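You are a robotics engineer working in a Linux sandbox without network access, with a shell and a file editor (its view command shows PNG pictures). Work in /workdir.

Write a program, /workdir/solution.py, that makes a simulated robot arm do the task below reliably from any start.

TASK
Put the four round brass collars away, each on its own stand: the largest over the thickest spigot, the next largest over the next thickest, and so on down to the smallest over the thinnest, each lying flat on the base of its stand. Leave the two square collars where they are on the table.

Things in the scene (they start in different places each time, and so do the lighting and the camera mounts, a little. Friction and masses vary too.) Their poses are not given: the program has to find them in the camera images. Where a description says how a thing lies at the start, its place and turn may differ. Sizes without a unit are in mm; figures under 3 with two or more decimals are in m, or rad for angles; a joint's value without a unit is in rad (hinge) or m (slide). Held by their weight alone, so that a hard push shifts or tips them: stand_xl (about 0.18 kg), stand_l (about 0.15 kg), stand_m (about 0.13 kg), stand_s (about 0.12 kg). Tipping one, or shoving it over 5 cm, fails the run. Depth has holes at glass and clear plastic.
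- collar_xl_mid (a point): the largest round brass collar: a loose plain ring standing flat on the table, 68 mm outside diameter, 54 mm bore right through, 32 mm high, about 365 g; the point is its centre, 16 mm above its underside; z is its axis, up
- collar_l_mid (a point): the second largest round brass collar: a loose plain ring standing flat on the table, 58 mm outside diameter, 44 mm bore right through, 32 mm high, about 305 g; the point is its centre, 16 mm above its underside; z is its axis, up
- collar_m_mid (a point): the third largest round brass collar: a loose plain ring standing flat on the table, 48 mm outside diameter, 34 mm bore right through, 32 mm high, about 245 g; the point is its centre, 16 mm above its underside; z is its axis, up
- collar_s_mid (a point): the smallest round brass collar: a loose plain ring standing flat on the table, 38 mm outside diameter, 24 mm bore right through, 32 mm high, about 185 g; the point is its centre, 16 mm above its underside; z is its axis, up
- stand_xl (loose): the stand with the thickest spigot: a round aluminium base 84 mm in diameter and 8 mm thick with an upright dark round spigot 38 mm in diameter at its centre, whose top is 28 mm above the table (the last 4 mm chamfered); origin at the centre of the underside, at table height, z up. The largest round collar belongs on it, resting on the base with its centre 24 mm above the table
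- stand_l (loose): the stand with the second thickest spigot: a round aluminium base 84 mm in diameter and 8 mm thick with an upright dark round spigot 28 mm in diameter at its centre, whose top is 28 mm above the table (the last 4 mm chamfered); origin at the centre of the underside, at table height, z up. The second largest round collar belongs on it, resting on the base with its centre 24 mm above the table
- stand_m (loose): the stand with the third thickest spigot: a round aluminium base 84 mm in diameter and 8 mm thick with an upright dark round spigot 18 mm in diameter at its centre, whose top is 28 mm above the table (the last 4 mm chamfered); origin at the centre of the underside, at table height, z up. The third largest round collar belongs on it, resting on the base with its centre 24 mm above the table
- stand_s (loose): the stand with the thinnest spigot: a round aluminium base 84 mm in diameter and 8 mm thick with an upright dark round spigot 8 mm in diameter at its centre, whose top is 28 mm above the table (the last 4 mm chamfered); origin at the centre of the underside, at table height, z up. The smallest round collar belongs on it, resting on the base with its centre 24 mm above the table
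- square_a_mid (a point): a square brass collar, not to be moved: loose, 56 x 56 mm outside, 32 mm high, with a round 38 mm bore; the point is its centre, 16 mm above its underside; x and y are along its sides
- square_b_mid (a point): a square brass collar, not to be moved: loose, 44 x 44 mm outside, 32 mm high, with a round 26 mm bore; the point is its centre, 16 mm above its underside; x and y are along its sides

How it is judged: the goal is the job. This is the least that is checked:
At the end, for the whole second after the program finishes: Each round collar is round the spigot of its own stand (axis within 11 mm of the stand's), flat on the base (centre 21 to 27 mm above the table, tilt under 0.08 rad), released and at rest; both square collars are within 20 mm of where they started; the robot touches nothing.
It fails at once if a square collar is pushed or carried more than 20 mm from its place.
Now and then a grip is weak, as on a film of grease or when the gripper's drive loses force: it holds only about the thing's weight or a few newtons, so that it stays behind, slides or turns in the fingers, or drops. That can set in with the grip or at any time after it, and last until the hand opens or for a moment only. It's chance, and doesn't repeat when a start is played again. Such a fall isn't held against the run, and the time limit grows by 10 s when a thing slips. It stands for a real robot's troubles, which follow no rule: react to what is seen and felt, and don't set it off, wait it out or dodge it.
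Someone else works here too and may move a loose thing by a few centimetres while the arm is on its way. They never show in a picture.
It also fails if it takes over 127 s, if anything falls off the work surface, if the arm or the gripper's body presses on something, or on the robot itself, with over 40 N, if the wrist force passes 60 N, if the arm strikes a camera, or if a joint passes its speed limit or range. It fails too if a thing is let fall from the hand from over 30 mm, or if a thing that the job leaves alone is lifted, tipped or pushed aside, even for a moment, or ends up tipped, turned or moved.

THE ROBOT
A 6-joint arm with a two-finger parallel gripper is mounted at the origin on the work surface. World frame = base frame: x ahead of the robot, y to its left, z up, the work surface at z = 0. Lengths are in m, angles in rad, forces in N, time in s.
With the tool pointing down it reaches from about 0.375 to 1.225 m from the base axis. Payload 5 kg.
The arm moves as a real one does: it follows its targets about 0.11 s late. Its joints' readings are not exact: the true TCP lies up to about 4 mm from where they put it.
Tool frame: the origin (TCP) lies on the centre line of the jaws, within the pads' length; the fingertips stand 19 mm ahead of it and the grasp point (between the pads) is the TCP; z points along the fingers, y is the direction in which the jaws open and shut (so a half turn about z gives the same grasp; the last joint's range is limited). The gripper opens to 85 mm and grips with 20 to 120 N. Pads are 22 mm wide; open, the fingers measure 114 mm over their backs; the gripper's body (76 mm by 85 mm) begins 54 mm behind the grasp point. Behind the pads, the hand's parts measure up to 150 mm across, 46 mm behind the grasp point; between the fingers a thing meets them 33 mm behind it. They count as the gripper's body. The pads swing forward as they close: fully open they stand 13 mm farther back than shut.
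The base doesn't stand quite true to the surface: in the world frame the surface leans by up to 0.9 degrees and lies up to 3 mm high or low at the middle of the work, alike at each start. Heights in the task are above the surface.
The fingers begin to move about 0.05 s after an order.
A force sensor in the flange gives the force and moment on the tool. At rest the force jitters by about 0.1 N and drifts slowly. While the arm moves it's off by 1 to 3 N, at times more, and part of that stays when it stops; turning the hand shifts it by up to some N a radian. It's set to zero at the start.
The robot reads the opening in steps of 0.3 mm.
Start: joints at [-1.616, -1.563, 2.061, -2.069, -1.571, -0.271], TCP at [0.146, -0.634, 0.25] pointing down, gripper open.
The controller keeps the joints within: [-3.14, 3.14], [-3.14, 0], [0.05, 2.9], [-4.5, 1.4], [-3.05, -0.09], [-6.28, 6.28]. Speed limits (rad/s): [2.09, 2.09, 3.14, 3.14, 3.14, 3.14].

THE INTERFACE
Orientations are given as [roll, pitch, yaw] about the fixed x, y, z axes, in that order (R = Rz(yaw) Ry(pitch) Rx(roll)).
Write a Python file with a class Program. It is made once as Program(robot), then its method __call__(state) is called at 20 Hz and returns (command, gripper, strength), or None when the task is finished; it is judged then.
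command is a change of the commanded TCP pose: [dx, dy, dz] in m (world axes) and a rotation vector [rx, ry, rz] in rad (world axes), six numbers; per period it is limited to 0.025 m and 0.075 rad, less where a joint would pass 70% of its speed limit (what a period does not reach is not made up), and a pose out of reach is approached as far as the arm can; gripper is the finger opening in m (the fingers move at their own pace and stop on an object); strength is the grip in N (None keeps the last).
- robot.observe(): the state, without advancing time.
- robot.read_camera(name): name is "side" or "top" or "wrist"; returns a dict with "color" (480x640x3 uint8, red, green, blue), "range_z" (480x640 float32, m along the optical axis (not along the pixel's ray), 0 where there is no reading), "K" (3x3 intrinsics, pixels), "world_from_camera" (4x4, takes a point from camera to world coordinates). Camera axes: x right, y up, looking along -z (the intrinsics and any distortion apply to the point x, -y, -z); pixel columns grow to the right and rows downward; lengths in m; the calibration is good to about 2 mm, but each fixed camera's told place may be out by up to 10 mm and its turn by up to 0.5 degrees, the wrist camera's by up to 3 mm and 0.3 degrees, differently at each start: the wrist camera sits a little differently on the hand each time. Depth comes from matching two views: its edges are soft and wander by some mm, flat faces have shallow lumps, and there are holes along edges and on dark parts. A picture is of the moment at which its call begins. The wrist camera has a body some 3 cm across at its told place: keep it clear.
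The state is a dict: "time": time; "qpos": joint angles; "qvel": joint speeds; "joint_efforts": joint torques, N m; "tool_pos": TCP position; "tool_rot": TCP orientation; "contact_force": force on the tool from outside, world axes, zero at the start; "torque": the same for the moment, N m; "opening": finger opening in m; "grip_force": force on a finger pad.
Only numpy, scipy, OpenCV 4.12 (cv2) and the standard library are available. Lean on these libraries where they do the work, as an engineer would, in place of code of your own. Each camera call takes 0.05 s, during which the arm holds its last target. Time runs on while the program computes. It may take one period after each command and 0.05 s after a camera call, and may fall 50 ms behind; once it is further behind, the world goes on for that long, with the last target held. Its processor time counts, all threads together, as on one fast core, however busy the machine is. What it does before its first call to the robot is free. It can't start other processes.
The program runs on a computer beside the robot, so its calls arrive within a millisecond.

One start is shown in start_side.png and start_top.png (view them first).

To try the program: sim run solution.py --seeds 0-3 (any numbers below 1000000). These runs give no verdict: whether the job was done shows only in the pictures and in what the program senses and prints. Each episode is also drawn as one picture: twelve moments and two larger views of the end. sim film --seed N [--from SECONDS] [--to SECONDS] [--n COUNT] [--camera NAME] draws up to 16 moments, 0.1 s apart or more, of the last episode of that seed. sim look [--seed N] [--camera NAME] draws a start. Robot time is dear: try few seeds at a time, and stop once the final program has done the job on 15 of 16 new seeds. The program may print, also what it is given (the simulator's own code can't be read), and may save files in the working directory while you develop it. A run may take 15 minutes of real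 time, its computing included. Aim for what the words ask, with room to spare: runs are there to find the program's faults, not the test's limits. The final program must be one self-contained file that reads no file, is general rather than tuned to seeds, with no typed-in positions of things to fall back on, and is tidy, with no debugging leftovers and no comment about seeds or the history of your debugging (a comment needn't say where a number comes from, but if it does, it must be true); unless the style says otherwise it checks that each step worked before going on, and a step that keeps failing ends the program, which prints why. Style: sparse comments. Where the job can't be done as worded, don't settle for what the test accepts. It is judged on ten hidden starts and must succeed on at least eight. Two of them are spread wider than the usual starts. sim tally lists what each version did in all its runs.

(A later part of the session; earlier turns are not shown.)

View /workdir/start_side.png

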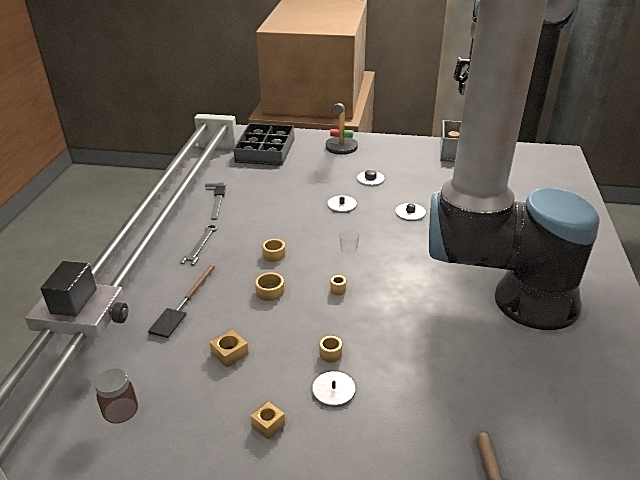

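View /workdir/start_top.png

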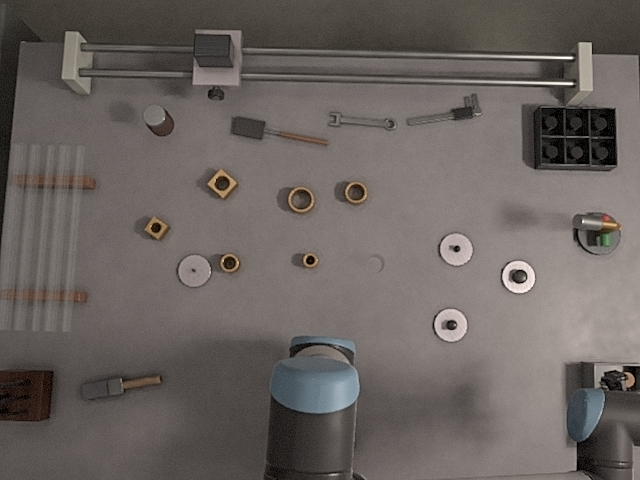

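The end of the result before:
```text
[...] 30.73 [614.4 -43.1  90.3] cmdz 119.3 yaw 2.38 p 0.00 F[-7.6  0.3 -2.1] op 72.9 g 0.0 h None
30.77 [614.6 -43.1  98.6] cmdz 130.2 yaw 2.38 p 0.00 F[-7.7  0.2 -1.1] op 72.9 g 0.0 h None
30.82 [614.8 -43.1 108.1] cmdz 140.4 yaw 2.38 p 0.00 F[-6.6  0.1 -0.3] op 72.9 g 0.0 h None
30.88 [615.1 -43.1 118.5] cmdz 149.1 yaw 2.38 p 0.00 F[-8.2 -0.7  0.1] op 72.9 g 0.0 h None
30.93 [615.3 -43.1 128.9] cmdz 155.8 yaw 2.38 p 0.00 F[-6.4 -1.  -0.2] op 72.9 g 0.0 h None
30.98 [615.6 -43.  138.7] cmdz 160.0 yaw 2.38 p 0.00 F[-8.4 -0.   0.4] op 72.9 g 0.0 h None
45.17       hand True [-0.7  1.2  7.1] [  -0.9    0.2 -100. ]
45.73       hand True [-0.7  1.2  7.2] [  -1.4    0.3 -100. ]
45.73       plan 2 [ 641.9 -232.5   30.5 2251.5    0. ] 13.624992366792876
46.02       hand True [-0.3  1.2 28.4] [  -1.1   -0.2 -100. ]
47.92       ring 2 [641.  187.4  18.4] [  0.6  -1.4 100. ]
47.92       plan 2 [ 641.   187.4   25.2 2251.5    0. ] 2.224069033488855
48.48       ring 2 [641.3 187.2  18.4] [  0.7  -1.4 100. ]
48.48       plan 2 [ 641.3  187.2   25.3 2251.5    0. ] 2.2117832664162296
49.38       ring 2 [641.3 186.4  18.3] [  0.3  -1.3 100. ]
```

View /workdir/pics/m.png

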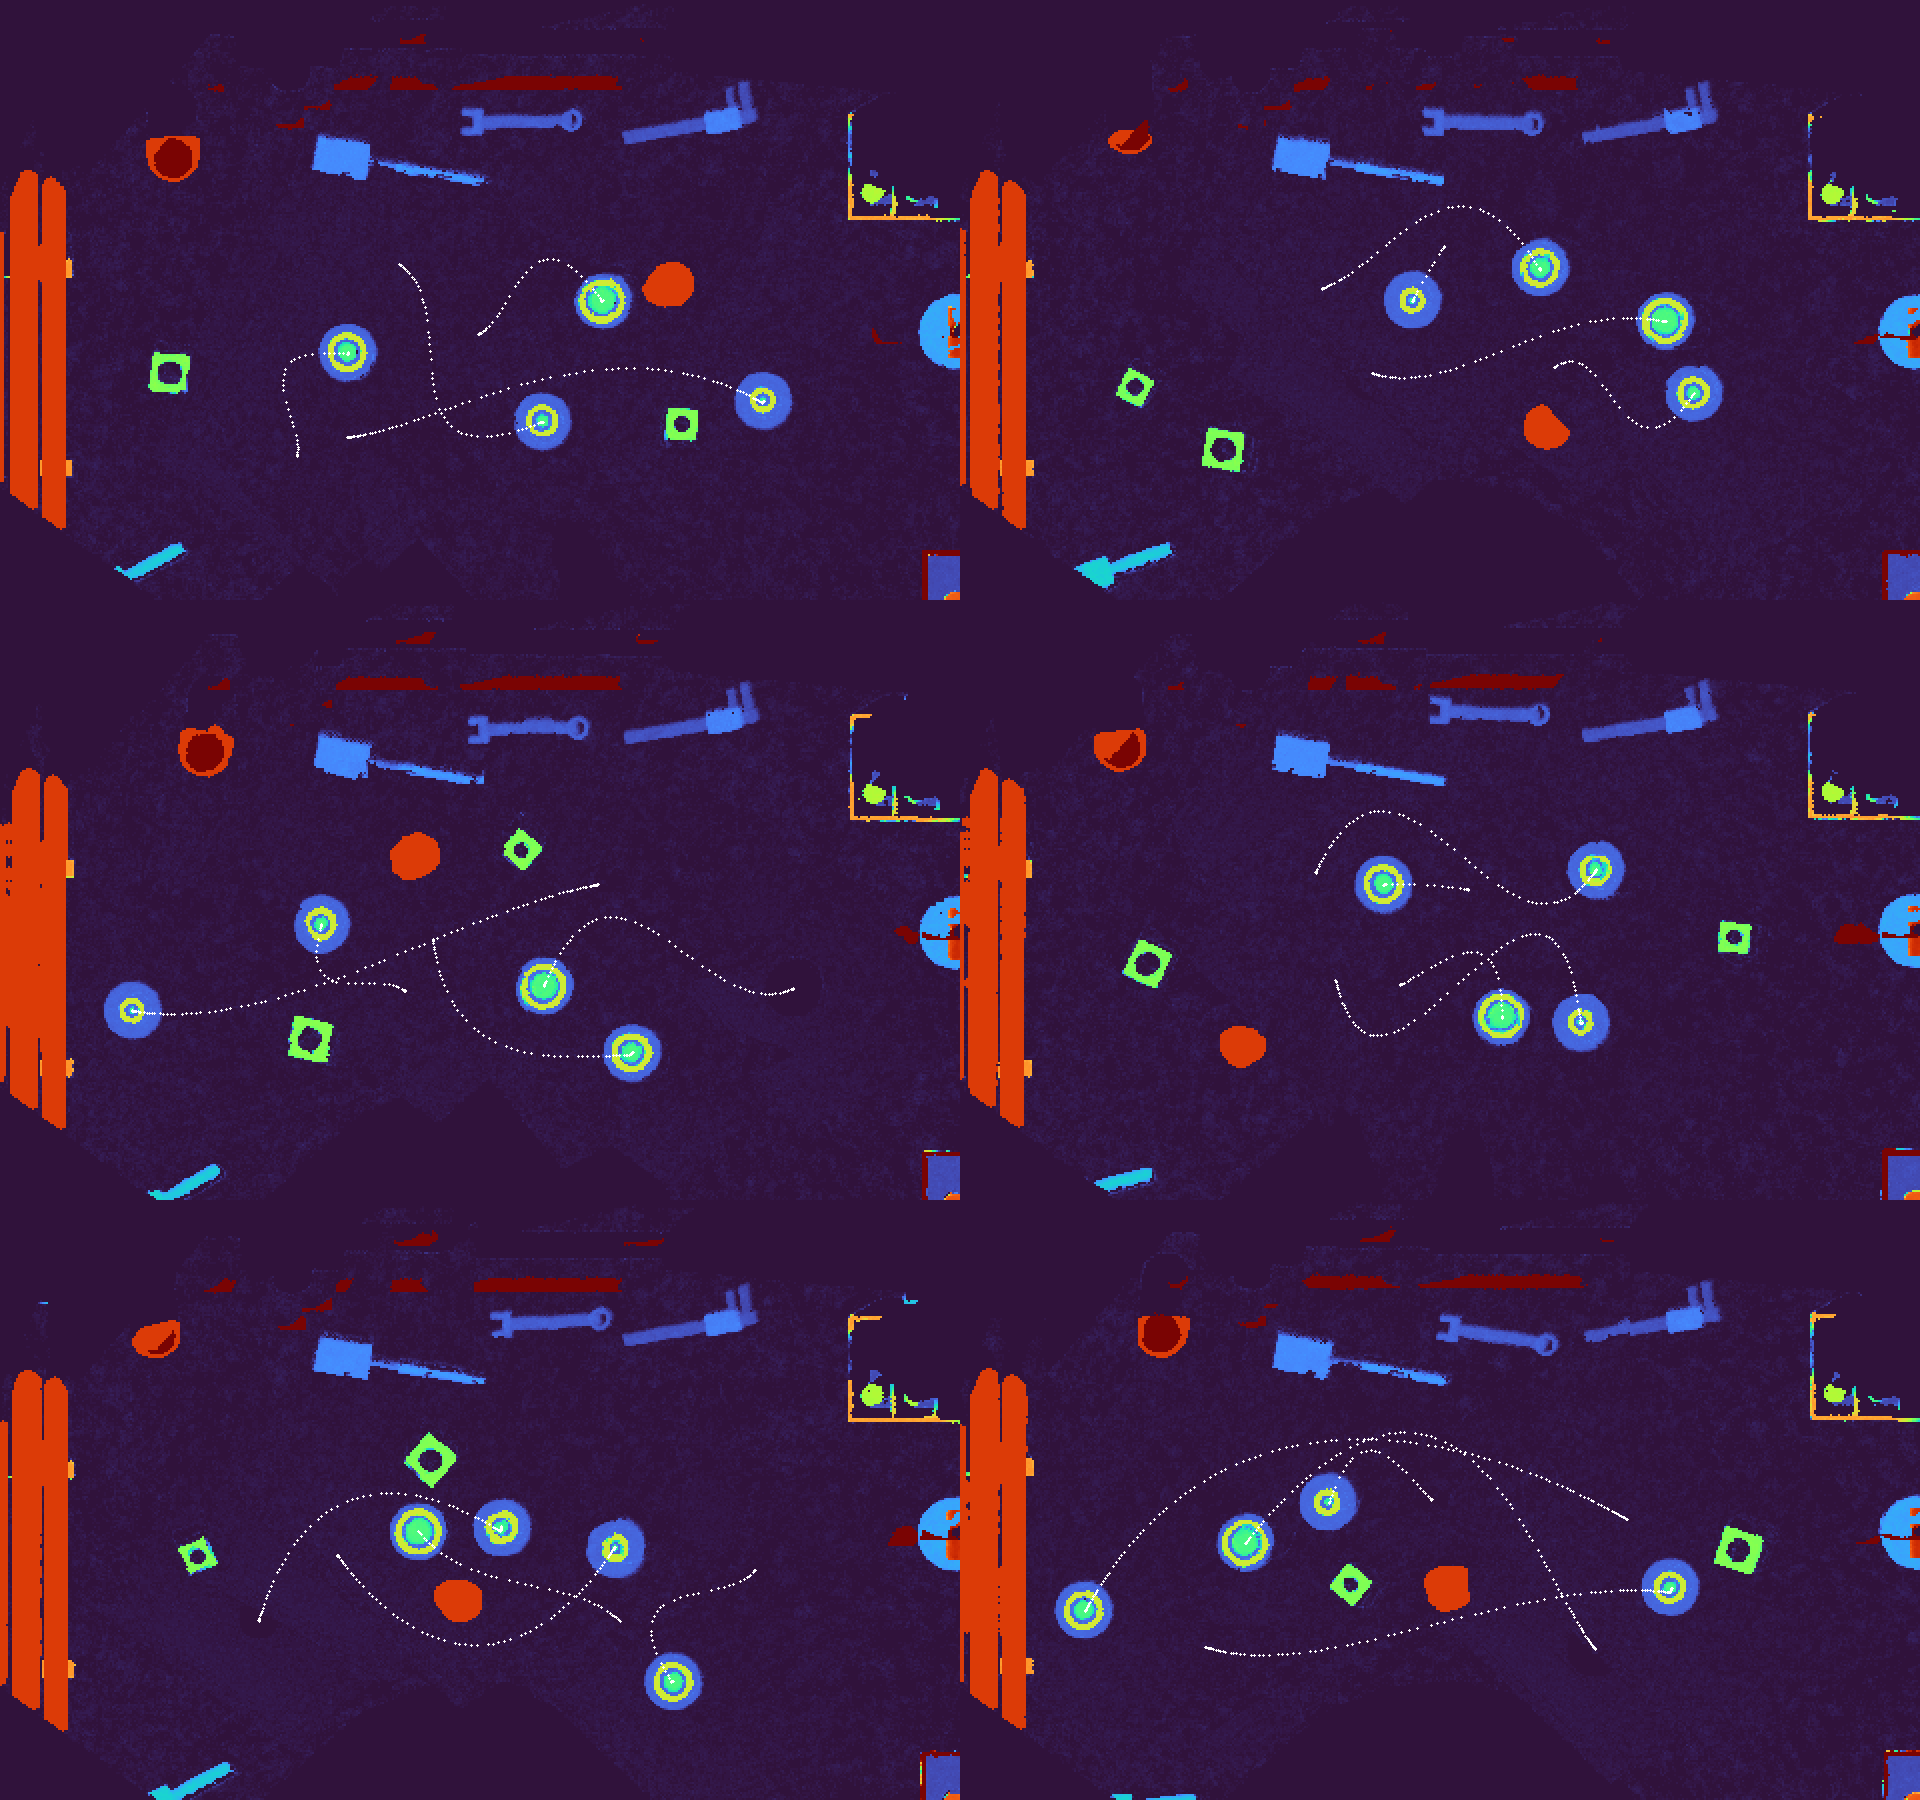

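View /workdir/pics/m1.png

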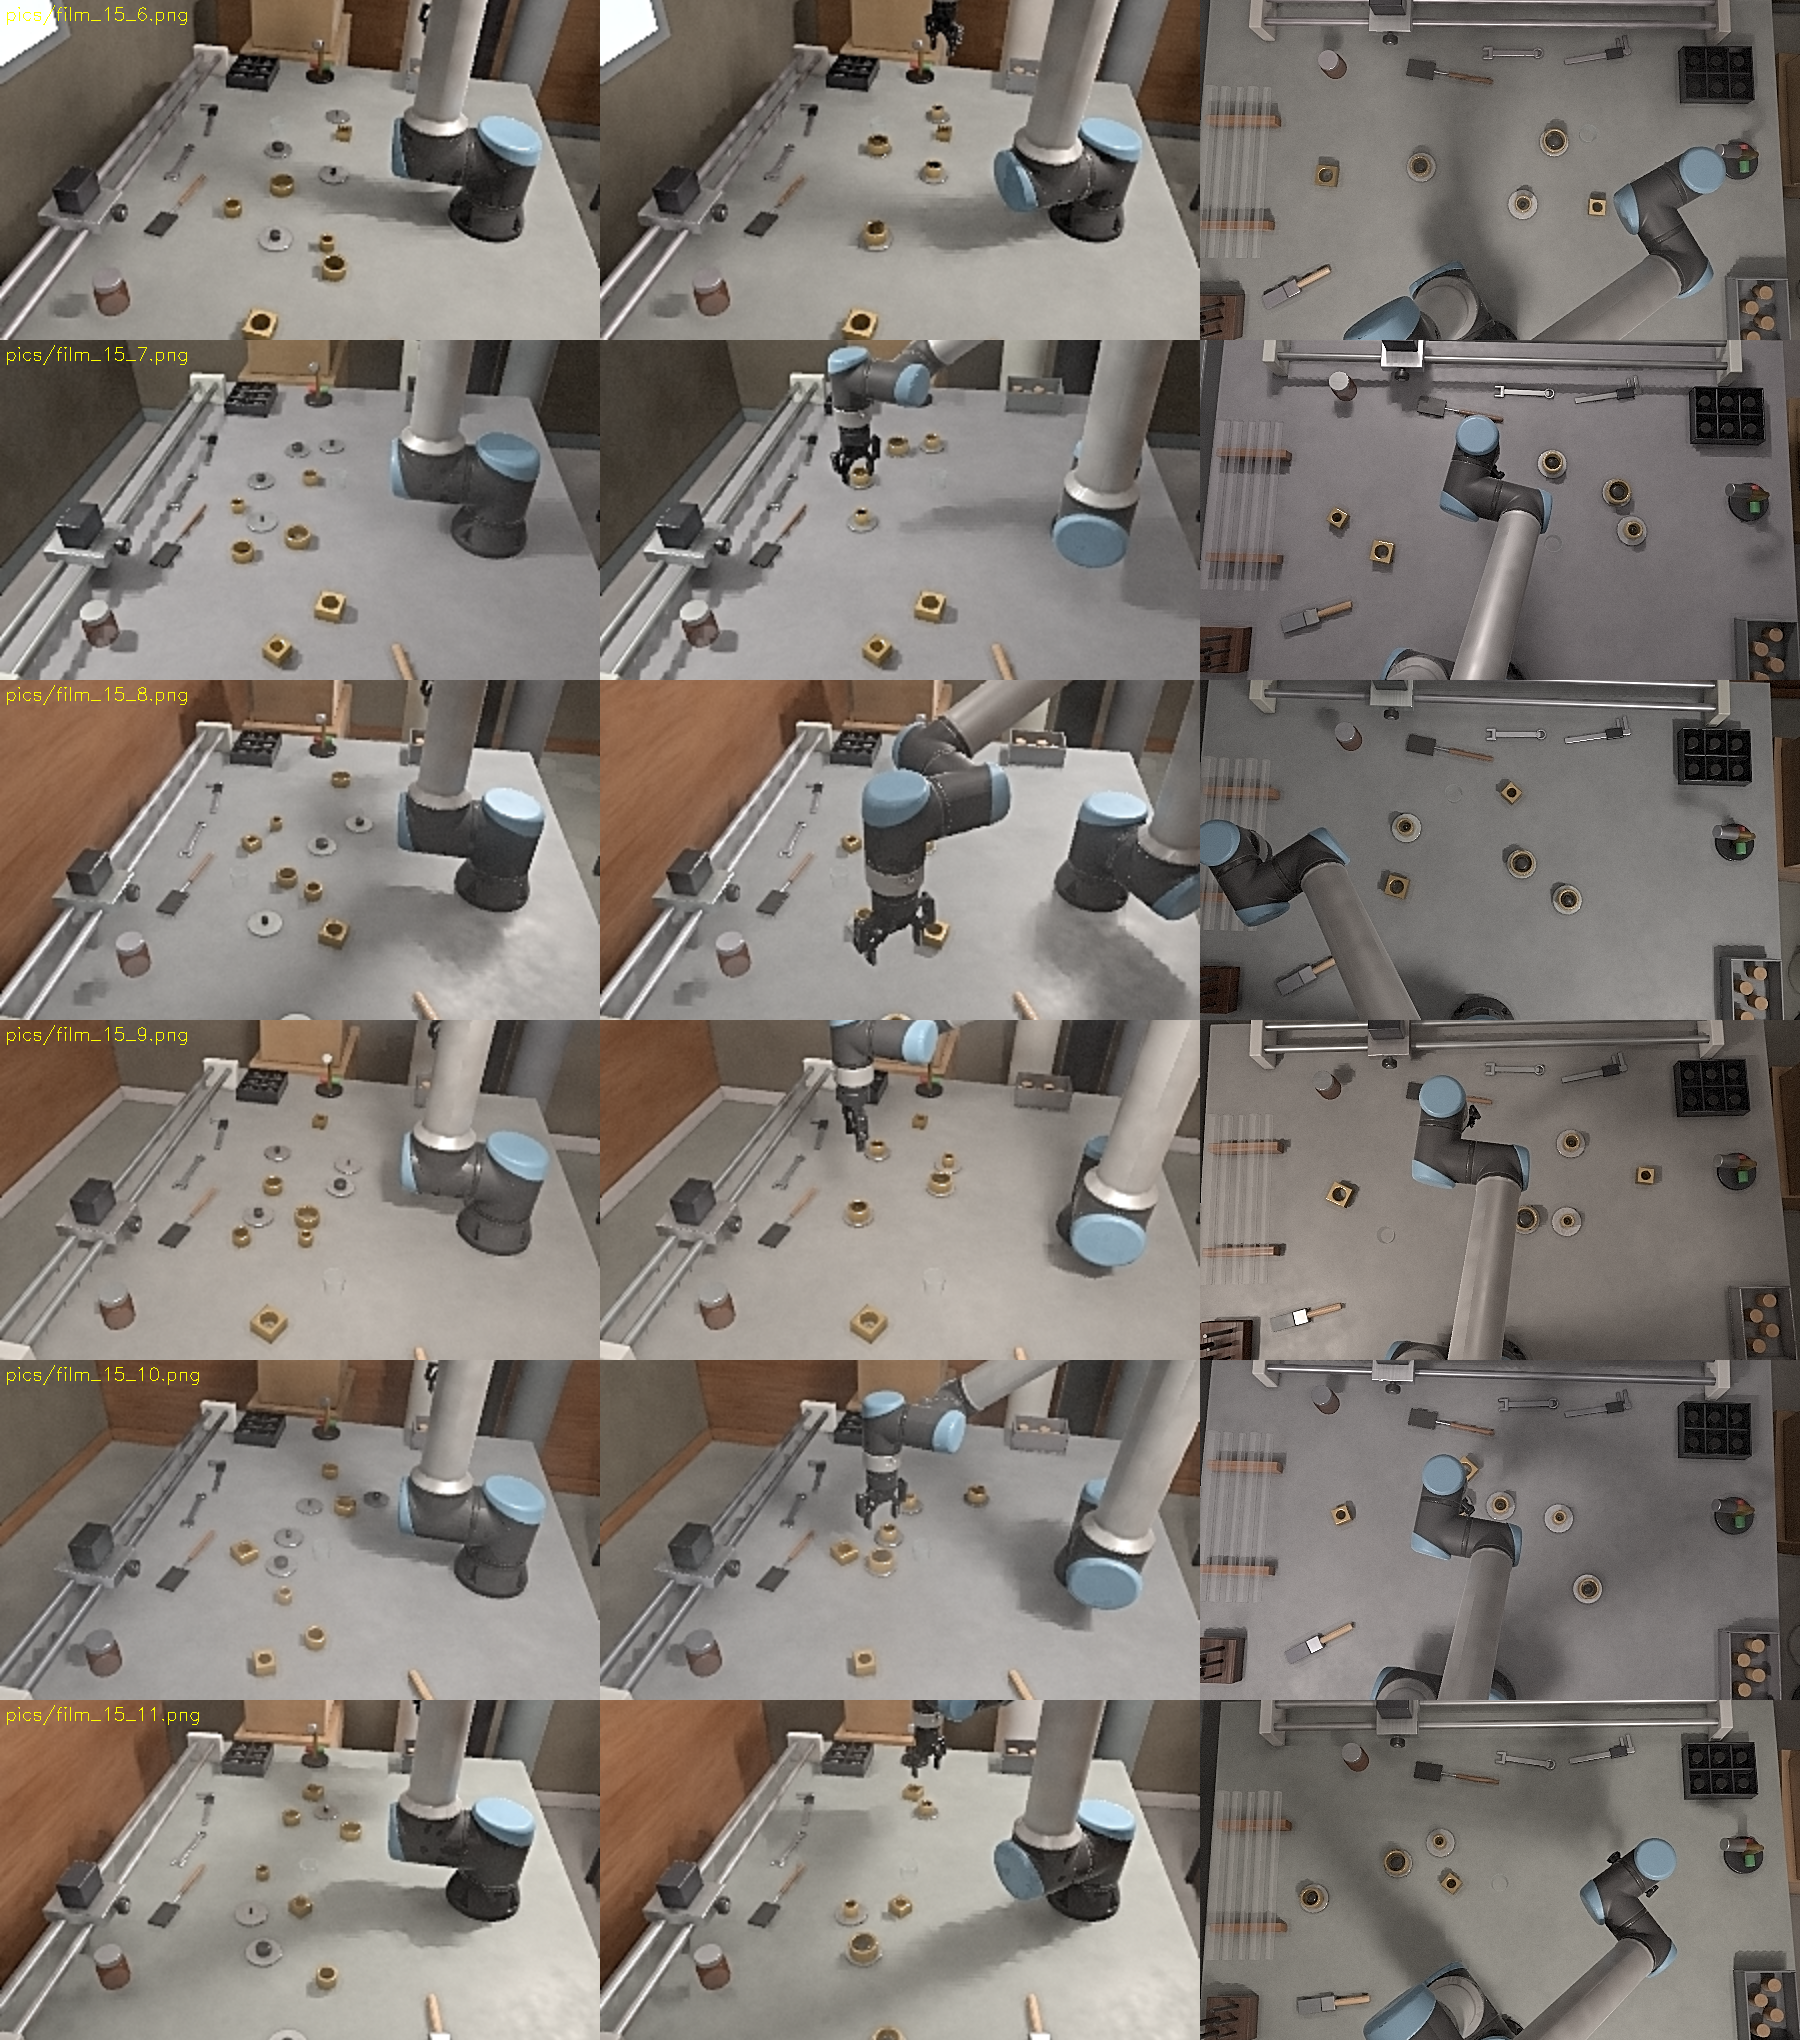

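```bash
cd /workdir; python3 - <<'EOF'
s=open('solution.py').read()
def rep(a,b):
    global s
    assert s.count(a)==1,(s.count(a),a)
    s=s.replace(a,b)
def between(a,b): return s[s.index(a):s.index(b)]
rep("    def hand_mask(self):","    def hand_mask(self, hang):")
rep("(0.045, 0.11, 0.025))","(0.05, 0.11, hang + 0.005))")
rep("    def add(self, view):","    def add(self, view, hang):")
rep("view.hand_mask()","view.hand_mask(hang)")
rep("        self.opaque = np.where(fresh < 0, self.opaque, fresh)\n",
'''        # Tall things may overhang, so seeing the table under them does not remove them.
        keep = (fresh < 0) | (self.opaque > 0.09)
        self.opaque = np.where(keep, np.maximum(self.opaque, fresh), fresh)
        self.erase(np.zeros(2), self.ROBOT_RADIUS)
''')
rep("    SHAPE = (530, 800)\n","    SHAPE = (530, 800)\n    ROBOT_RADIUS = 0.32\n")
rep("self.map.add(view)","self.map.add(view, self.hang())")
rep('''        hang = fingertip(0)
        if max(abs(self.pose[4]), abs(goal[4])) > 0.2:
            hang = 0.06
        elif self.holding is not None:
            hang = self.in_hand.centre[2] + half_extent(self.in_hand, self.holding, UP)
        height = hang + max(CARRY_CLEARANCE, highest + 0.014)
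''','''        tilted = max(abs(self.pose[4]), abs(goal[4])) > 0.2
        height = (0.06 if tilted else self.hang()) + max(CARRY_CLEARANCE, highest + 0.014)
''')
rep('''    def plan_route(self, goal):''','''    def hang(self):
        """How far the fingers, or the collar in them, reach beyond the TCP."""
        if self.holding is None:
            return fingertip(0)
        return self.in_hand.centre[2] + half_extent(self.in_hand, self.holding, UP)

    def plan_route(self, goal):''')
rep('''            length = np.linalg.norm(np.diff(route, axis=0), axis=1).sum()
            crowding = np.clip(1 - room[self.map.cells(route)] / 0.06, 0, 1).mean()
            cost = length * (1 + 6 * crowding) + 15 * max(highest - 0.04, 0)
''','''            lengths = np.linalg.norm(np.diff(route, axis=0), axis=1)
            crowding = np.clip(1 - room[self.map.cells((route[1:] + route[:-1]) / 2)] / 0.06, 0, 1)
            cost = lengths @ (1 + 6 * crowding) + 20 * max(highest - 0.04, 0)
''')
rep(between("    def approach(","    def rise("),'''    def approach(self, goal, speed, edge=None):
        """A guarded move, slow where the edge distance remains; returns whether it touched."""
        way = self.pose - goal
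        distance = np.linalg.norm(way[:3])
        stages = [(goal, speed)]
        if edge is not None and distance > edge + 0.004:
            stages[:0] = [(goal + way * (edge + 0.004) / distance, speed),
                          (goal + way * (edge - 0.004) / distance, 0.016)]
        for pose, pace in stages:
            if (yield from self.move(pose, pace, force_limit=10.0)):
                return True
        yield from self.settle()
        return False

''')
rep('''        standoff = 0.022 + half_extent(self.rings[k], k, rotation(grasp).apply(UP))
        for distance, speed in ((standoff, 0.2), (0, 0.06)):
            expected = self.rings[k].centre
            if (yield from self.approach(backed_off(grasp, distance), speed)):
''','''        inward = rotation(grasp).apply(UP)
        overlap = (half_extent(self.rings[k], k, inward) + fingertip(self.opening)
                   - (self.rings[k].centre - grasp[:3]) @ inward)
        for distance, speed, edge in ((overlap + 0.016, 0.2, None), (0, 0.07, overlap)):
            expected = self.rings[k].centre
            if (yield from self.approach(backed_off(grasp, distance), speed, edge)):
''')
rep('''    def lower(self, rest):''','''    def lower(self, rest, edge=None):''')
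rep("self.approach(shifted(rest, 0.002 * UP), 0.05))","self.approach(shifted(rest, 0.002 * UP), 0.05, edge))")
rep("(yield from self.lower(rest)):\n                yield from self.let_go(k)","(yield from self.lower(rest, SPIGOT_LENGTH - 0.004)):\n                yield from self.let_go(k)")
rep("BASE_HEIGHT = 0.008\n","BASE_HEIGHT = 0.008\nSPIGOT_LENGTH = 0.020\n")
rep("0.11 if upright else 0.2","0.14 if upright else 0.2")
rep('''                if watch and tick % 5 == 0:
''','''                if watch and (tick % 5 == 0 or self.grip_is_weak()):
''')
rep('''    def watch_grip(self):
        self.measure_in_hand(self.view())
''','''    def grip_is_weak(self):
        return self.state["grip_force"] < 0.3 * GRIP

    def watch_grip(self):
        if self.grip_is_weak():
            raise Slipped("the grip has gone weak")
        self.measure_in_hand(self.view())
''')
open('solution.py','w').write(s)
EOF
cat > sab2.py <<'EOF'

_Dev = Program
class Program(_Dev):
    def place(s,k):
        a=s.pose[3]+[0,np.pi,1.57,-2.3][k]
        s.stands[k]=s.stands[k]+0.04*np.array([np.cos(a),np.sin(a),0])
        yield from super().place(k)
EOF
cat solution.py devtail.py sab2.py > devsab.py; sim run devsab.py --seeds 12-13; cat solution.py
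```

```text
seed 12: ran (78.69 s, 0.64 s of it while the program computed)
  peaks (forces smoothed over 0.04 s; joint_speed as a share of its limit): {'wrist_N': 13.76, 'joint_speed': 0.5}
  printed:
      20.2 s: the second largest collar's stand has moved
      25.4 s: the second largest collar is on its stand
      33.7 s: the third largest collar's stand has moved
      38.8 s: the third largest collar is on its stand
      49.6 s: the smallest collar's stand has moved
      55.1 s: the smallest collar is on its stand
      68.7 s: the largest collar's stand has moved
      73.9 s: the largest collar is on its stand
      77.2 s: all four collars are on their stands
    DEV offset/height mm {0: (1.0, 23.9), 1: (0.3, 23.7), 2: (0.3, 23.8), 3: (1.1, 23.8)} min room 13.8
    DEV /workdir/data/r13_11918_5562.pkl
seed 13: ran (81.38 s, 0.43 s of it while the program computed)
  peaks (forces smoothed over 0.04 s; joint_speed as a share of its limit): {'wrist_N': 15.02, 'joint_speed': 0.5}; upsets: ['collar_xl was moved 32 mm at 10.9 s']
  printed:
    11.78 DEV ring 0 shifted 29 mm, axis z 1.00
      16.7 s: trouble with the largest collar: it is slipping in the fingers
      27.9 s: the largest collar's stand has moved
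      33.1 s: the largest collar is on its stand
      42.8 s: the second largest collar's stand has moved
      47.9 s: the second largest collar is on its stand
      56.4 s: the third largest collar's stand has moved
      61.5 s: the third largest collar is on its stand
      70.0 s: the smallest collar's stand has moved
      75.2 s: the smallest collar is on its stand
      80.0 s: all four collars are on their stands
    DEV offset/height mm {0: (0.9, 23.6), 1: (1.6, 23.9), 2: (0.2, 23.7), 3: (1.3, 23.8)} min room 15.5
    DEV /workdir/data/r14_11919_5983.pkl
seed 12 drawn, picture: /workdir/pics/film_17_12.png
seed 13 drawn, picture: /workdir/pics/film_17_13.png
2 run
"""Puts four round brass collars on their stands, guided by the wrist camera.

Tool poses are arrays [x, y, z, yaw, pitch]; pitch 0 points straight down.
Collars and stands are indexed 0..3 from the largest to the smallest.
"""
from collections import namedtuple

import cv2
import numpy as np
from scipy.optimize import least_squares
from scipy.spatial.distance import cdist
from scipy.spatial.transform import Rotation

cv2.setNumThreads(1)

NAMES = ("largest", "second largest", "third largest", "smallest")
COLLAR_RADIUS = (0.034, 0.029, 0.024, 0.019)
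SPIGOT_RADIUS = np.array([0.019, 0.014, 0.009, 0.004])
WALL = 0.007
HALF_HEIGHT = 0.016
BASE_RADIUS = 0.042
BASE_HEIGHT = 0.008
SPIGOT_LENGTH = 0.020
GLASS_HEIGHT = 0.06  # assumed, as depth does not show glass

PERIOD = 0.05
TIME_LIMIT = 127.0
MAX_OPENING = 0.085
GRIP = 45.0
SURVEY_HEIGHT = 0.33
HOVER_HEIGHT = 0.14
CARRY_CLEARANCE = 0.054
MIN_REACH = 0.375
GOOD_FIT = 0.9
MAX_FAILURES = 6
UP = np.array([0.0, 0.0, 1.0])

Ring = namedtuple("Ring", "centre axis")


class StepFailed(Exception):
    pass


class Slipped(StepFailed):
    pass


def unit(v):
    return v / np.linalg.norm(v)


def angle_between(a, b):
    return np.arccos(min(1.0, abs(a @ b)))


def gap_xy(a, b):
    return np.hypot(a[0] - b[0], a[1] - b[1])


def disc(radius):
    return cv2.getStructuringElement(cv2.MORPH_ELLIPSE, (2 * radius + 1,) * 2)


def grow(mask, radius):
    return cv2.dilate(mask.astype(np.uint8), disc(radius)) > 0


def despeckle(mask, radius):
    return cv2.morphologyEx(mask.astype(np.uint8), cv2.MORPH_OPEN, disc(radius)) > 0


def thin_out(points, count):
    return points[np.linspace(0, len(points) - 1, min(count, len(points))).astype(int)]


def across(axis):
    return np.linalg.svd(axis[None])[2][1:]


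def circle(centre, axis, radius):
    turns = np.linspace(0, 2 * np.pi, 48, endpoint=False)
    return centre + radius * np.c_[np.cos(turns), np.sin(turns)] @ across(axis)


def box_distance(*excess):
    """Signed distance to a box, from how far a point lies beyond its faces on each axis."""
    excess = np.array(excess)
    return np.linalg.norm(np.maximum(excess, 0), axis=0) + np.minimum(excess.max(axis=0), 0)


def ring_distance(points, ring, k, solid=False):
    offset = points - ring.centre
    along = offset @ ring.axis
    radial = np.sqrt(np.maximum((offset ** 2).sum(axis=1) - along ** 2, 0)) - COLLAR_RADIUS[k]
    if not solid:
        radial = np.abs(radial + WALL / 2) - WALL / 2
    return box_distance(radial, np.abs(along) - HALF_HEIGHT)


def fit_ring(points, guess, k):
    """Fits collar k to the points; returns it and the share of the nearby points it explains."""
    near = thin_out(points[ring_distance(points, guess, k, solid=True) < 0.012], 400)
    if len(near) < 100:
        return guess, 0.0
    tilts = across(guess.axis) / COLLAR_RADIUS[k]

    def ring_at(p):
        return Ring(guess.centre + p[:3], unit(guess.axis + p[3:] @ tilts))

    fit = least_squares(lambda p: 1000 * ring_distance(near, ring_at(p / 1000), k), np.zeros(5),
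                        loss="soft_l1", f_scale=0.7, ftol=1e-3, max_nfev=25)
    ring = ring_at(fit.x / 1000)
    near = points[ring_distance(points, ring, k, solid=True) < 0.008]
    if len(near) < 100:
        return ring, 0.0
    # The two worst of twelve sectors are left out, as a neighbour may touch the collar.
    x, y = across(ring.axis) @ (near - ring.centre).T
    sector = (np.degrees(np.arctan2(y, x)) // 30 % 12).astype(int)
    misses = np.bincount(sector, np.abs(ring_distance(near, ring, k)) > 0.0014, 12)
    keep = np.argsort(misses)[:-2]
    return ring, 1 - misses[keep].sum() / max(np.isin(sector, keep).sum(), 1)


def circle_peaks(xy, bands, threshold, count, cell=0.002):
    """Centres where the points best fill the given (inner radius, outer radius, weight) bands."""
    if len(xy) < 20:
        return
    corner = xy.min(axis=0) - 0.05
    cells = np.rint((xy - corner) / cell).astype(int)
    image = np.zeros(cells.max(axis=0) + 26, np.float32)
    image[tuple(cells.T)] = 1
    radius = np.hypot(*np.mgrid[-24:25, -24:25]) * cell
    kernel = np.zeros(radius.shape, np.float32)
    for inner, outer, weight in bands:
        band = (radius >= inner) & (radius <= outer)
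        kernel[band] = weight / band.sum()
    votes = cv2.filter2D(image, -1, kernel, borderType=cv2.BORDER_CONSTANT)
    for _ in range(count):
        _, best, _, (col, row) = cv2.minMaxLoc(votes)
        if best < threshold:
            return
        yield corner + cell * np.array([row, col])
        cv2.circle(votes, (col, row), 18, 0, -1)


class View:
    """One wrist picture as world points, with their heights above the table seen in it."""

    def __init__(self, picture, tool_pos, tool_rot):
        self.tool_pos, self.tool_rot = tool_pos, tool_rot
        pose = picture["world_from_camera"]
        self.eye = pose[:3, 3]
        self.focal = picture["K"][0, 0]
        self.projection = picture["K"] @ np.diag([1, -1, -1]) @ pose[:3, :3].T
        depth = cv2.medianBlur(picture["range_z"], 3)
        rows, cols = np.indices(depth.shape, dtype=np.float32)
        self.points = cv2.transform(cv2.merge([cols * depth, rows * depth, depth]),
                                    np.c_[np.linalg.inv(self.projection), self.eye])
        self.hole = depth == 0
        step = cv2.morphologyEx(depth, cv2.MORPH_GRADIENT, disc(1))
        self.solid = ~self.hole & (step < 0.001 + 7 * depth / self.focal)

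        self.plane = self.fit_table()
        self.height = cv2.transform(self.points, np.array([[*-self.plane[:2], 1, -self.plane[2]]]))
        self.table = ~self.hole & (np.abs(self.height) < 0.003)

        colour = picture["color"]
        grey = np.median(colour[::8, ::8][self.table[::8, ::8]], axis=0)
        hue, saturation, self.brightness = cv2.split(cv2.cvtColor(
            cv2.transform(colour, np.diag(80 / np.maximum(grey, 1))), cv2.COLOR_RGB2HSV))
        glare = (colour[..., 0] > 235) & (self.height > 0.013)
        self.brass = (hue > 8) & (hue < 35) & (saturation > 70) & (self.brightness > 12) | glare
        raised_brass = self.brass & self.solid & (self.height > 0.003)
        self.brass_points = self.points[raised_brass].astype(float)
        self.brass_heights = self.height[raised_brass]

    def fit_table(self):
        points = self.points[::6, ::6][self.solid[::6, ::6]].astype(float)
        points = points[np.abs(points[:, 2]) < 0.03]
        if len(points) < 200:
            raise StepFailed("the wrist camera does not see the table")
        design = np.c_[points[:, :2], np.ones(len(points))]
        plane = np.array([0, 0, np.percentile(points[:, 2], 35)])
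        for tolerance in (0.005, 0.003, 0.002, 0.0015):
            keep = np.abs(points[:, 2] - design @ plane) < tolerance
            plane = np.linalg.lstsq(design[keep], points[keep, 2], rcond=None)[0]
        return plane

    def on_table(self, xy, height=0.0):
        return np.array([xy[0], xy[1], self.plane @ [xy[0], xy[1], 1] + height])

    def homography(self, height):
        """Takes (x, y, 1) at a height above the table to pixels."""
        lift = np.array([[1, 0, 0], [0, 1, 0], self.plane + [0, 0, height]])
        return self.projection @ (lift - np.outer(self.eye, [0, 0, 1]))

    def hand_mask(self, hang):
        local = cv2.transform(self.points, np.c_[self.tool_rot.T, -self.tool_rot.T @ self.tool_pos])
        hand = cv2.inRange(local, (-0.06, -0.11, -0.09), (0.05, 0.11, hang + 0.005)) > 0
        return grow(hand & self.solid, 9)

    def share_on(self, mask, points):
        """The share of the points that lie behind pixels of the mask."""
        pixels = (points - self.eye) @ self.projection.T
        cols, rows = np.rint(pixels[:, :2] / pixels[:, 2:]).astype(int).T
        inside = (rows >= 0) & (rows < mask.shape[0]) & (cols >= 0) & (cols < mask.shape[1])
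        return mask[rows[inside], cols[inside]].sum() / len(points)

    def shows_whole(self, ring, k):
        """Whether brass is seen nearly everywhere that the collar would be."""
        wall = np.vstack([circle(ring.centre + level * ring.axis, ring.axis, COLLAR_RADIUS[k] - WALL / 2)
                          for level in (-0.012, 0, 0.012)])
        return self.share_on(self.brass, wall) > 0.8 and self.share_on(self.table, wall) < 0.1

    def upright_ring(self, k):
        tops = self.brass_points[(self.brass_heights > 0.028) & (self.brass_heights < 0.044)]
        outer, inner = COLLAR_RADIUS[k], COLLAR_RADIUS[k] - WALL
        bands = [(inner, outer, 1), (inner - 0.005, inner - 0.002, -0.7),
                 (outer + 0.002, outer + 0.006, -0.7)]
        for xy in circle_peaks(tops[:, :2], bands, 0.45, 2):
            top = np.percentile(tops[np.linalg.norm(tops[:, :2] - xy, axis=1) < outer, 2], 70)
            ring, share = fit_ring(self.brass_points, Ring(np.r_[xy, top - HALF_HEIGHT], UP), k)
            if share > GOOD_FIT and self.shows_whole(ring, k):
                return ring
        return None

    def fallen_ring(self, k, others):
        """Collar k in any attitude, among the brass that the other collars do not explain."""
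        loose = self.brass & self.solid & (self.height > 0.003) & (self.height < 0.11)
        for j, ring in others.items():
            loose[loose] = ring_distance(self.points[loose], ring, j, solid=True) > 0.003
        count, labels = cv2.connectedComponents(grow(despeckle(loose, 1), 6).astype(np.uint8))
        radius, best, best_share = COLLAR_RADIUS[k], None, GOOD_FIT
        for label in range(1, count):
            points = self.points[loose & (labels == label)].astype(float)
            if len(points) < 300:
                continue
            points = thin_out(points, 1500)
            middle = (points.min(axis=0) + points.max(axis=0)) / 2
            for tilt, turns in ((np.pi / 2, range(0, 180, 30)), (0.5, range(0, 360, 60))):
                middle[2] = points[:, 2].max() - radius * np.sin(tilt) - HALF_HEIGHT * np.cos(tilt)
                for turn in np.radians(turns):
                    axis = Rotation.from_euler("yz", [tilt, turn]).apply(UP)
                    ring, share = fit_ring(points, Ring(middle.copy(), axis), k)
                    share *= np.mean(ring_distance(points, ring, k) < 0.004) > 0.4
                    if share > best_share and self.shows_whole(ring, k):
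                        best, best_share = ring, share
        return best

    def stands(self):
        """Yields each stand's base-top centre and its index (None if the spigot is unclear)."""
        base = despeckle(~self.hole & ~self.brass & (np.abs(self.height - 0.0083) < 0.0033), 2)
        rim = base & grow(~base, 1) & grow(self.table, 4)
        if rim.sum() < 40:
            return
        pixels = np.argwhere(rim)[None, :, ::-1].astype(float)
        rim = cv2.perspectiveTransform(pixels, np.linalg.inv(self.homography(BASE_HEIGHT)))[0]
        dark = self.solid & ~self.brass & (np.abs(self.height - 0.025) < 0.006)
        spigots = self.points[dark][:, :2]
        bands = [(BASE_RADIUS - 0.002, BASE_RADIUS + 0.002, 1)]
        for xy in circle_peaks(rim, bands, 0.1, 6):
            arc = rim[np.abs(np.linalg.norm(rim - xy, axis=1) - BASE_RADIUS) < 0.004]
            fit = least_squares(lambda c: np.linalg.norm(arc - c, axis=1) - BASE_RADIUS, xy,
                                loss="soft_l1", f_scale=0.0005)
            xy = fit.x
            arc = arc[np.abs(fit.fun) < 0.0013] - xy
            sectors = len(np.unique(np.degrees(np.arctan2(arc[:, 1], arc[:, 0])) // 10))
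            centre = self.on_table(xy, BASE_HEIGHT)
            if sectors < 8 or self.share_on(self.table, circle(centre, UP, 0.035)) > 0.05:
                continue
            spread = np.linalg.norm(spigots - xy, axis=1)
            spread = spread[spread < 0.024]
            covered = np.sum(np.linalg.norm(self.brass_points[:, :2] - xy, axis=1) < 0.03) > 20
            index = None
            if sectors >= 18 and len(spread) > 8 and not covered:
                misfit = np.abs(SPIGOT_RADIUS - np.percentile(spread, 90) / 0.9)
                index = int(misfit.argmin()) if misfit.min() < 0.002 else None
            yield centre, index

    def glass_mask(self, hand):
        """Outlines of glassware: wide holes in the depth that are not dark."""
        holes = despeckle(self.hole & ~hand & (self.brightness > 35), 1).astype(np.uint8)
        least_area = (0.015 * self.focal / self.eye[2]) ** 2
        mask = np.zeros_like(holes)
        for contour in cv2.findContours(holes, cv2.RETR_EXTERNAL, cv2.CHAIN_APPROX_SIMPLE)[0]:
            if cv2.contourArea(contour) > least_area:
                cv2.fillConvexPoly(mask, cv2.convexHull(contour), 1)
        return mask > 0


class HeightMap:
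    """Heights of whatever stands on the table, on a grid."""

    CELL = 0.003
    CORNER = np.array([-0.3, -1.2])
    SHAPE = (530, 800)
    ROBOT_RADIUS = 0.32

    def __init__(self):
        self.opaque = np.zeros(self.SHAPE, np.float32)
        self.glass = np.zeros(self.SHAPE, bool)
        self.heights = self.opaque
< truncated lines 337-659 >
...view.brass_points - view.tool_pos) @ view.tool_rot
        points = points[np.abs(points[:, 1]) < COLLAR_RADIUS[k] + 0.005]
        for slide, turn in ((0, 0), (0.012, 0), (0.006, 0.5), (0.006, -0.5), (0.022, 0)):
            axis = Rotation.from_euler("y", turn).apply(self.in_hand.axis)
            ring, share = fit_ring(points, Ring(self.in_hand.centre + slide * UP, axis), k)
            if share > 0.8:
                self.in_hand = ring
                return True
        return False

    def feel_grip(self):
        if self.state["opening"] < self.grip_width - 0.004:
            raise Slipped("it has left the fingers")

    def grip_is_weak(self):
        return self.state["grip_force"] < 0.3 * GRIP

    def watch_grip(self):
        if self.grip_is_weak():
            raise Slipped("the grip has gone weak")
        self.measure_in_hand(self.view())
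        if (np.linalg.norm(self.in_hand.centre - self.as_gripped.centre) > 0.003
                or angle_between(self.in_hand.axis, self.as_gripped.axis) > 0.15):
            raise Slipped("it is slipping in the fingers")

    def sweep(self, radius, angles, done=lambda: False):
        for angle in np.radians(angles):
            yield from self.rise(HOVER_HEIGHT)
            yield from self.travel(np.array([radius * np.cos(angle), radius * np.sin(angle),
                                             SURVEY_HEIGHT, angle + np.pi / 2, 0]))
            self.look(range(4))
            if done():
                return

    def survey(self):
        def complete():
            return len(self.rings) == len(self.stands) == 4

        self.look()
        yield from self.sweep(0.65, range(-54, 55, 18))
        for radius, angles in ((0.6, range(81, -82, -18)), (0.9, range(-45, 46, 15))):
            if not complete():
                yield from self.sweep(radius, angles, complete)
        if not complete():
            raise StepFailed(f"found {len(self.rings)} round collars and {len(self.stands)} stands")

    def vantage(self, point, height, offset=(0, 0)):
        xy = point[:2] + offset
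        xy = xy * max(1, (MIN_REACH + 0.02) / np.linalg.norm(xy))
        return np.r_[xy, self.map.table_z(xy) + height, self.pose[3], 0]

    def find_collar(self, k):
        """Searches ever farther around the place where collar k was last known to be."""
        last = self.rings[k].centre
        around = [(0.2 * np.cos(a), 0.2 * np.sin(a)) for a in np.arange(5) * 0.4 * np.pi]
        for height, offset in [(0.16, (0, 0)), (0.3, (0, 0))] + [(0.3, xy) for xy in around]:
            yield from self.travel(self.vantage(last, height, offset))
            if self.look_for(k):
                return
        raise StepFailed("it is nowhere to be seen")

    # Choosing hand poses

    def best_pose(self, centre, options, obstacles, k):
        """Among (pose, penalty) options, the pose with most room for the hand, and that room."""
        best, best_room, best_score = None, -np.inf, -np.inf
        for pose, penalty in options:
            if within_reach(pose):
                room = hand_clearance(pose, obstacles, k)
                score = (min(room, 0.02) - penalty - 0.002 * abs(pose[3] - self.pose[3])
                         - 0.001 * abs(pose[3] - azimuth(centre)))
                if score > best_score:
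                    best, best_room, best_score = pose, room, score
        return best, best_room

    def yaws(self, centre):
        yaws = self.pose[3] + np.radians(np.arange(-360, 361, 7.5))
        return yaws[np.abs(yaws - azimuth(centre)) <= np.pi]

    def plan_grasp(self, k):
        ring = self.rings[k]
        axis = ring.axis * np.copysign(1, ring.axis[2])
        upright = axis[2] > np.cos(0.08)
        obstacles = self.map.obstacles(ring.centre, 0.14 if upright else 0.2)
        obstacles = obstacles[ring_distance(obstacles, ring, k, solid=True) > 0.007]
        options = []
        for yaw in self.yaws(ring.centre):
            ahead, sideways, up = Rotation.from_euler("z", -yaw).apply(UP if upright else axis)
            lean = np.arctan2(ahead, up)
            lean -= np.pi * (lean > 1.2)
            if abs(sideways) < 0.25:
                pitch = np.clip(lean, -0.87, 0.6)
                for bite in (0.008, 0.002) if pitch == lean else (0.004,):
                    pose = backed_off(np.r_[ring.centre, yaw, pitch],
                                      fingertip(2 * COLLAR_RADIUS[k]) - bite)
                    options.append((pose, 0.008 - bite + 0.05 * abs(sideways)))
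        pose, room = self.best_pose(ring.centre, options, thin_out(obstacles, 800), k)
        if room < 0.002:
            raise StepFailed("there is no room for the fingers beside it")
        return pose

    def resting_pose(self, support, yaw):
        """The tool pose that stands the held collar upright on the support point."""
        x, _, z = self.in_hand.axis * np.copysign(1, -self.in_hand.axis[2])
        pitch = np.clip(np.arctan2(-x, -z), -0.9, 0.8)
        pose = np.r_[support, yaw, pitch if abs(pitch) > 0.04 else 0]
        turn = rotation(pose)
        height = half_extent(self.in_hand, self.holding, turn.inv().apply(UP))
        return shifted(pose, height * UP - turn.apply(self.in_hand.centre))

    def around(self, support, ignore_within):
        obstacles = self.map.obstacles(support, 0.2)
        distance = np.linalg.norm(obstacles[:, :2] - support[:2], axis=1)
        return thin_out(obstacles[distance > ignore_within], 1200)

    def plan_release(self, support, ignore_within=0.0):
        options = [(self.resting_pose(support, yaw), 0) for yaw in self.yaws(support)]
        return self.best_pose(support, options, self.around(support, ignore_within), self.holding)

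    # Steps of the job

    def held_ring(self):
        position, turn = self.measured()
        return Ring(position + turn.apply(self.in_hand.centre), turn.apply(self.in_hand.axis))

    def reach_for(self, k):
        """Brings the open fingers round collar k; returns False if it was not where expected."""
        self.opening = loose_opening(k)
        yield from self.travel(backed_off(self.plan_grasp(k), 0.115))
        if not self.look_for(k):
            yield from self.find_collar(k)
            return False
        grasp = self.plan_grasp(k)
        if abs(grasp[3] - self.pose[3]) > 0.3 or gap_xy(backed_off(grasp, 0.115), self.pose) > 0.02:
            return False
        inward = rotation(grasp).apply(UP)
        overlap = (half_extent(self.rings[k], k, inward) + fingertip(self.opening)
                   - (self.rings[k].centre - grasp[:3]) @ inward)
        for distance, speed, edge in ((overlap + 0.016, 0.2, None), (0, 0.07, overlap)):
            expected = self.rings[k].centre
            if (yield from self.approach(backed_off(grasp, distance), speed, edge)):
                raise StepFailed("the fingers touched something on the way down")
            if not self.look_for(k) or np.linalg.norm(self.rings[k].centre - expected) > 0.005:
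                self.report(f"the {NAMES[k]} collar has moved")
                yield from self.move(backed_off(grasp, 0.115), 0.2)
                return False
            grasp = shifted(grasp, self.rings[k].centre - expected)
        return True

    def pick(self, k):
        for _ in range(5):
            if (yield from self.reach_for(k)):
                break
        else:
            raise StepFailed("it does not stay where it was seen")
        diameter = 2 * COLLAR_RADIUS[k]
        # Closing slowly keeps the forward swing of the pads from slamming the collar down.
        while self.opening > diameter - 0.012:
            self.opening -= 0.002
            yield from self.wait(PERIOD)
        yield from self.wait(0.2)
        self.grip_width = self.state["opening"]
        if not -0.0055 < self.grip_width - diameter < 0.004:
            raise StepFailed(f"the fingers closed to {1000 * self.grip_width:.0f} mm")
        position, turn = self.measured()
        ring = self.rings[k]
        self.holding = k
        self.in_hand = Ring(turn.inv().apply(ring.centre - position), turn.inv().apply(ring.axis))
        self.measure_in_hand(self.view())
        self.as_gripped = self.in_hand
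        self.map.erase(ring.centre, COLLAR_RADIUS[k] + 0.005)
        yield from self.move(shifted(self.pose, 0.01 * UP), 0.05)
        yield from self.come_to_rest()
        self.watch_grip()

    def lower(self, rest, edge=None):
        """Lowers the held collar until it bears; returns False if it met something too early."""
        if (yield from self.approach(shifted(rest, 0.002 * UP), 0.05, edge)):
            return self.pose[2] < rest[2] + 0.005
        tare = self.state["contact_force"][2]
        while self.pose[2] > rest[2] - 0.003:
            yield self.command(shifted(self.pose, -0.0003 * UP))
            if self.state["contact_force"][2] - tare > 2.0:
                yield from self.halt()
                break
        return True

    def let_go(self, k):
        if self.holding is not None:
            self.rings[k] = self.held_ring()
            self.holding = None
        yield from self.set_fingers(max(loose_opening(k) - 0.003, self.state["opening"]))
        yield from self.move(backed_off(self.pose, 0.045), 0.15)

    def line_up(self, k):
        """Brings collar k just above its spigot; returns the pose to lower it to, or None."""
        own_stand = BASE_RADIUS + 0.006
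        rest, room = self.plan_release(self.stands[k], own_stand)
        if room < 0.002:
            raise StepFailed("there is no room for the fingers at its stand")
        yield from self.travel(rest, watch=True)
        for height in (0.035, 0.028, None):
            expected = self.stands[k]
            if k not in self.look()[2]:
                behind = -0.06 * np.array([np.cos(self.pose[3]), np.sin(self.pose[3])])
                yield from self.travel(self.vantage(expected, 0.11, behind), watch=True)
                if k not in self.look()[2]:
                    raise StepFailed("its stand is not to be seen")
                return None
            if gap_xy(self.stands[k], expected) > 0.008:
                return None
            rest = self.resting_pose(self.stands[k], rest[3])
            if hand_clearance(rest, self.around(self.stands[k], own_stand), k) < min(room, 0.01) - 0.004:
                return None
            if height is None or (height < 0.03 and gap_xy(rest, self.pose) < 0.0015):
                return rest
            if (yield from self.approach(shifted(rest, height * UP), 0.1)):
                return None

    def place(self, k):
        for _ in range(5):
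            rest = yield from self.line_up(k)
            if rest is not None and (yield from self.lower(rest, SPIGOT_LENGTH - 0.004)):
                yield from self.let_go(k)
                return
        raise StepFailed("it does not go over its spigot")

    def free_spot(self, k, blocked):
        """The nearest piece of table with room for the held collar, and the pose to stand it in."""
        grid = np.mgrid[-0.24:0.241:0.015, -0.24:0.241:0.015].reshape(2, -1).T
        spots = self.held_ring().centre[:2] + grid[np.argsort(np.linalg.norm(grid, axis=1))]
        taken = np.array([*self.stands.values(), *blocked])[:, :2]
        room = np.minimum(self.map.free_room()[self.map.cells(spots)],
                          cdist(spots, taken).min(axis=1) - BASE_RADIUS)
        for xy in spots[room > COLLAR_RADIUS[k] + 0.012][:40]:
            support = np.r_[xy, self.map.table_z(xy)]
            rest, finger_room = self.plan_release(support)
            if finger_room > 0.006:
                return support, rest
        raise StepFailed("there is no free place to put it down")

    def put_aside(self, k):
        """Stands the held collar on the table."""
        blocked = []
        for _ in range(3):
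            self.look()
            ring = self.held_ring()
            if ring.centre[2] - half_extent(ring, k, UP) - self.map.table_z(ring.centre) < 0.003:
                return
            support, rest = self.free_spot(k, blocked)
            if gap_xy(rest, self.pose) > 0.006 or np.abs(rest[3:] - self.pose[3:]).max() > 0.2:
                yield from self.travel(rest)
            above = shifted(rest, np.clip(self.pose[2] - rest[2], 0.003, 0.02) * UP)
            if not (yield from self.approach(above, 0.08)):
                self.measure_in_hand(self.view())
                if (yield from self.lower(self.resting_pose(support, rest[3]))):
                    return
            blocked.append(support)
        raise StepFailed("it cannot be put down")

    def recover(self, k):
        """Gets the hand empty and clear after a failed step, and finds the collar again."""
        yield from self.come_to_rest()
        if self.holding is not None:
            try:
                self.feel_grip()
                yield from self.put_aside(k)
            except Slipped:
                yield from self.come_to_rest()
        yield from self.let_go(k)
        yield from self.find_collar(k)

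    def put_away(self, k):
        yield from self.pick(k)
        if abs(self.resting_pose(self.stands[k], 0)[4]) > 0.3:
            yield from self.put_aside(k)
            yield from self.let_go(k)
            yield from self.find_collar(k)
            yield from self.pick(k)
        yield from self.place(k)
        yield from self.find_collar(k)
        if k not in self.seated:
            raise StepFailed("it does not lie flat on its stand")
        self.report(f"the {NAMES[k]} collar is on its stand")

    def inspect(self):
        """Looks once more at every collar."""
        unseen = set(range(4))
        while unseen and self.state["time"] < TIME_LIMIT - 10:
            k = min(unseen, key=lambda j: gap_xy(self.rings[j].centre, self.pose))
            yield from self.travel(self.vantage(self.rings[k].centre, 0.25))
            seen = self.look(unseen)[1]
            if k not in seen:
                yield from self.find_collar(k)
            unseen -= seen | {k}

    def run(self):
        failures = [0] * 4
        try:
            yield from self.survey()
            while len(self.seated) < 4:
                k = min(set(range(4)) - self.seated,
                        key=lambda j: gap_xy(self.rings[j].centre, self.pose) + 0.1 * failures[j] ** 3)
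                try:
                    yield from self.put_away(k)
                except StepFailed as failure:
                    self.report(f"trouble with the {NAMES[k]} collar: {failure}")
                    failures[k] += 1
                    yield from self.recover(k)
                    if failures[k] >= MAX_FAILURES:
                        raise StepFailed(f"the {NAMES[k]} collar keeps failing: {failure}")
                if len(self.seated) == 4:
                    yield from self.inspect()
            self.report("all four collars are on their stands")
        except StepFailed as failure:
            self.report(f"giving up: {failure}")
```

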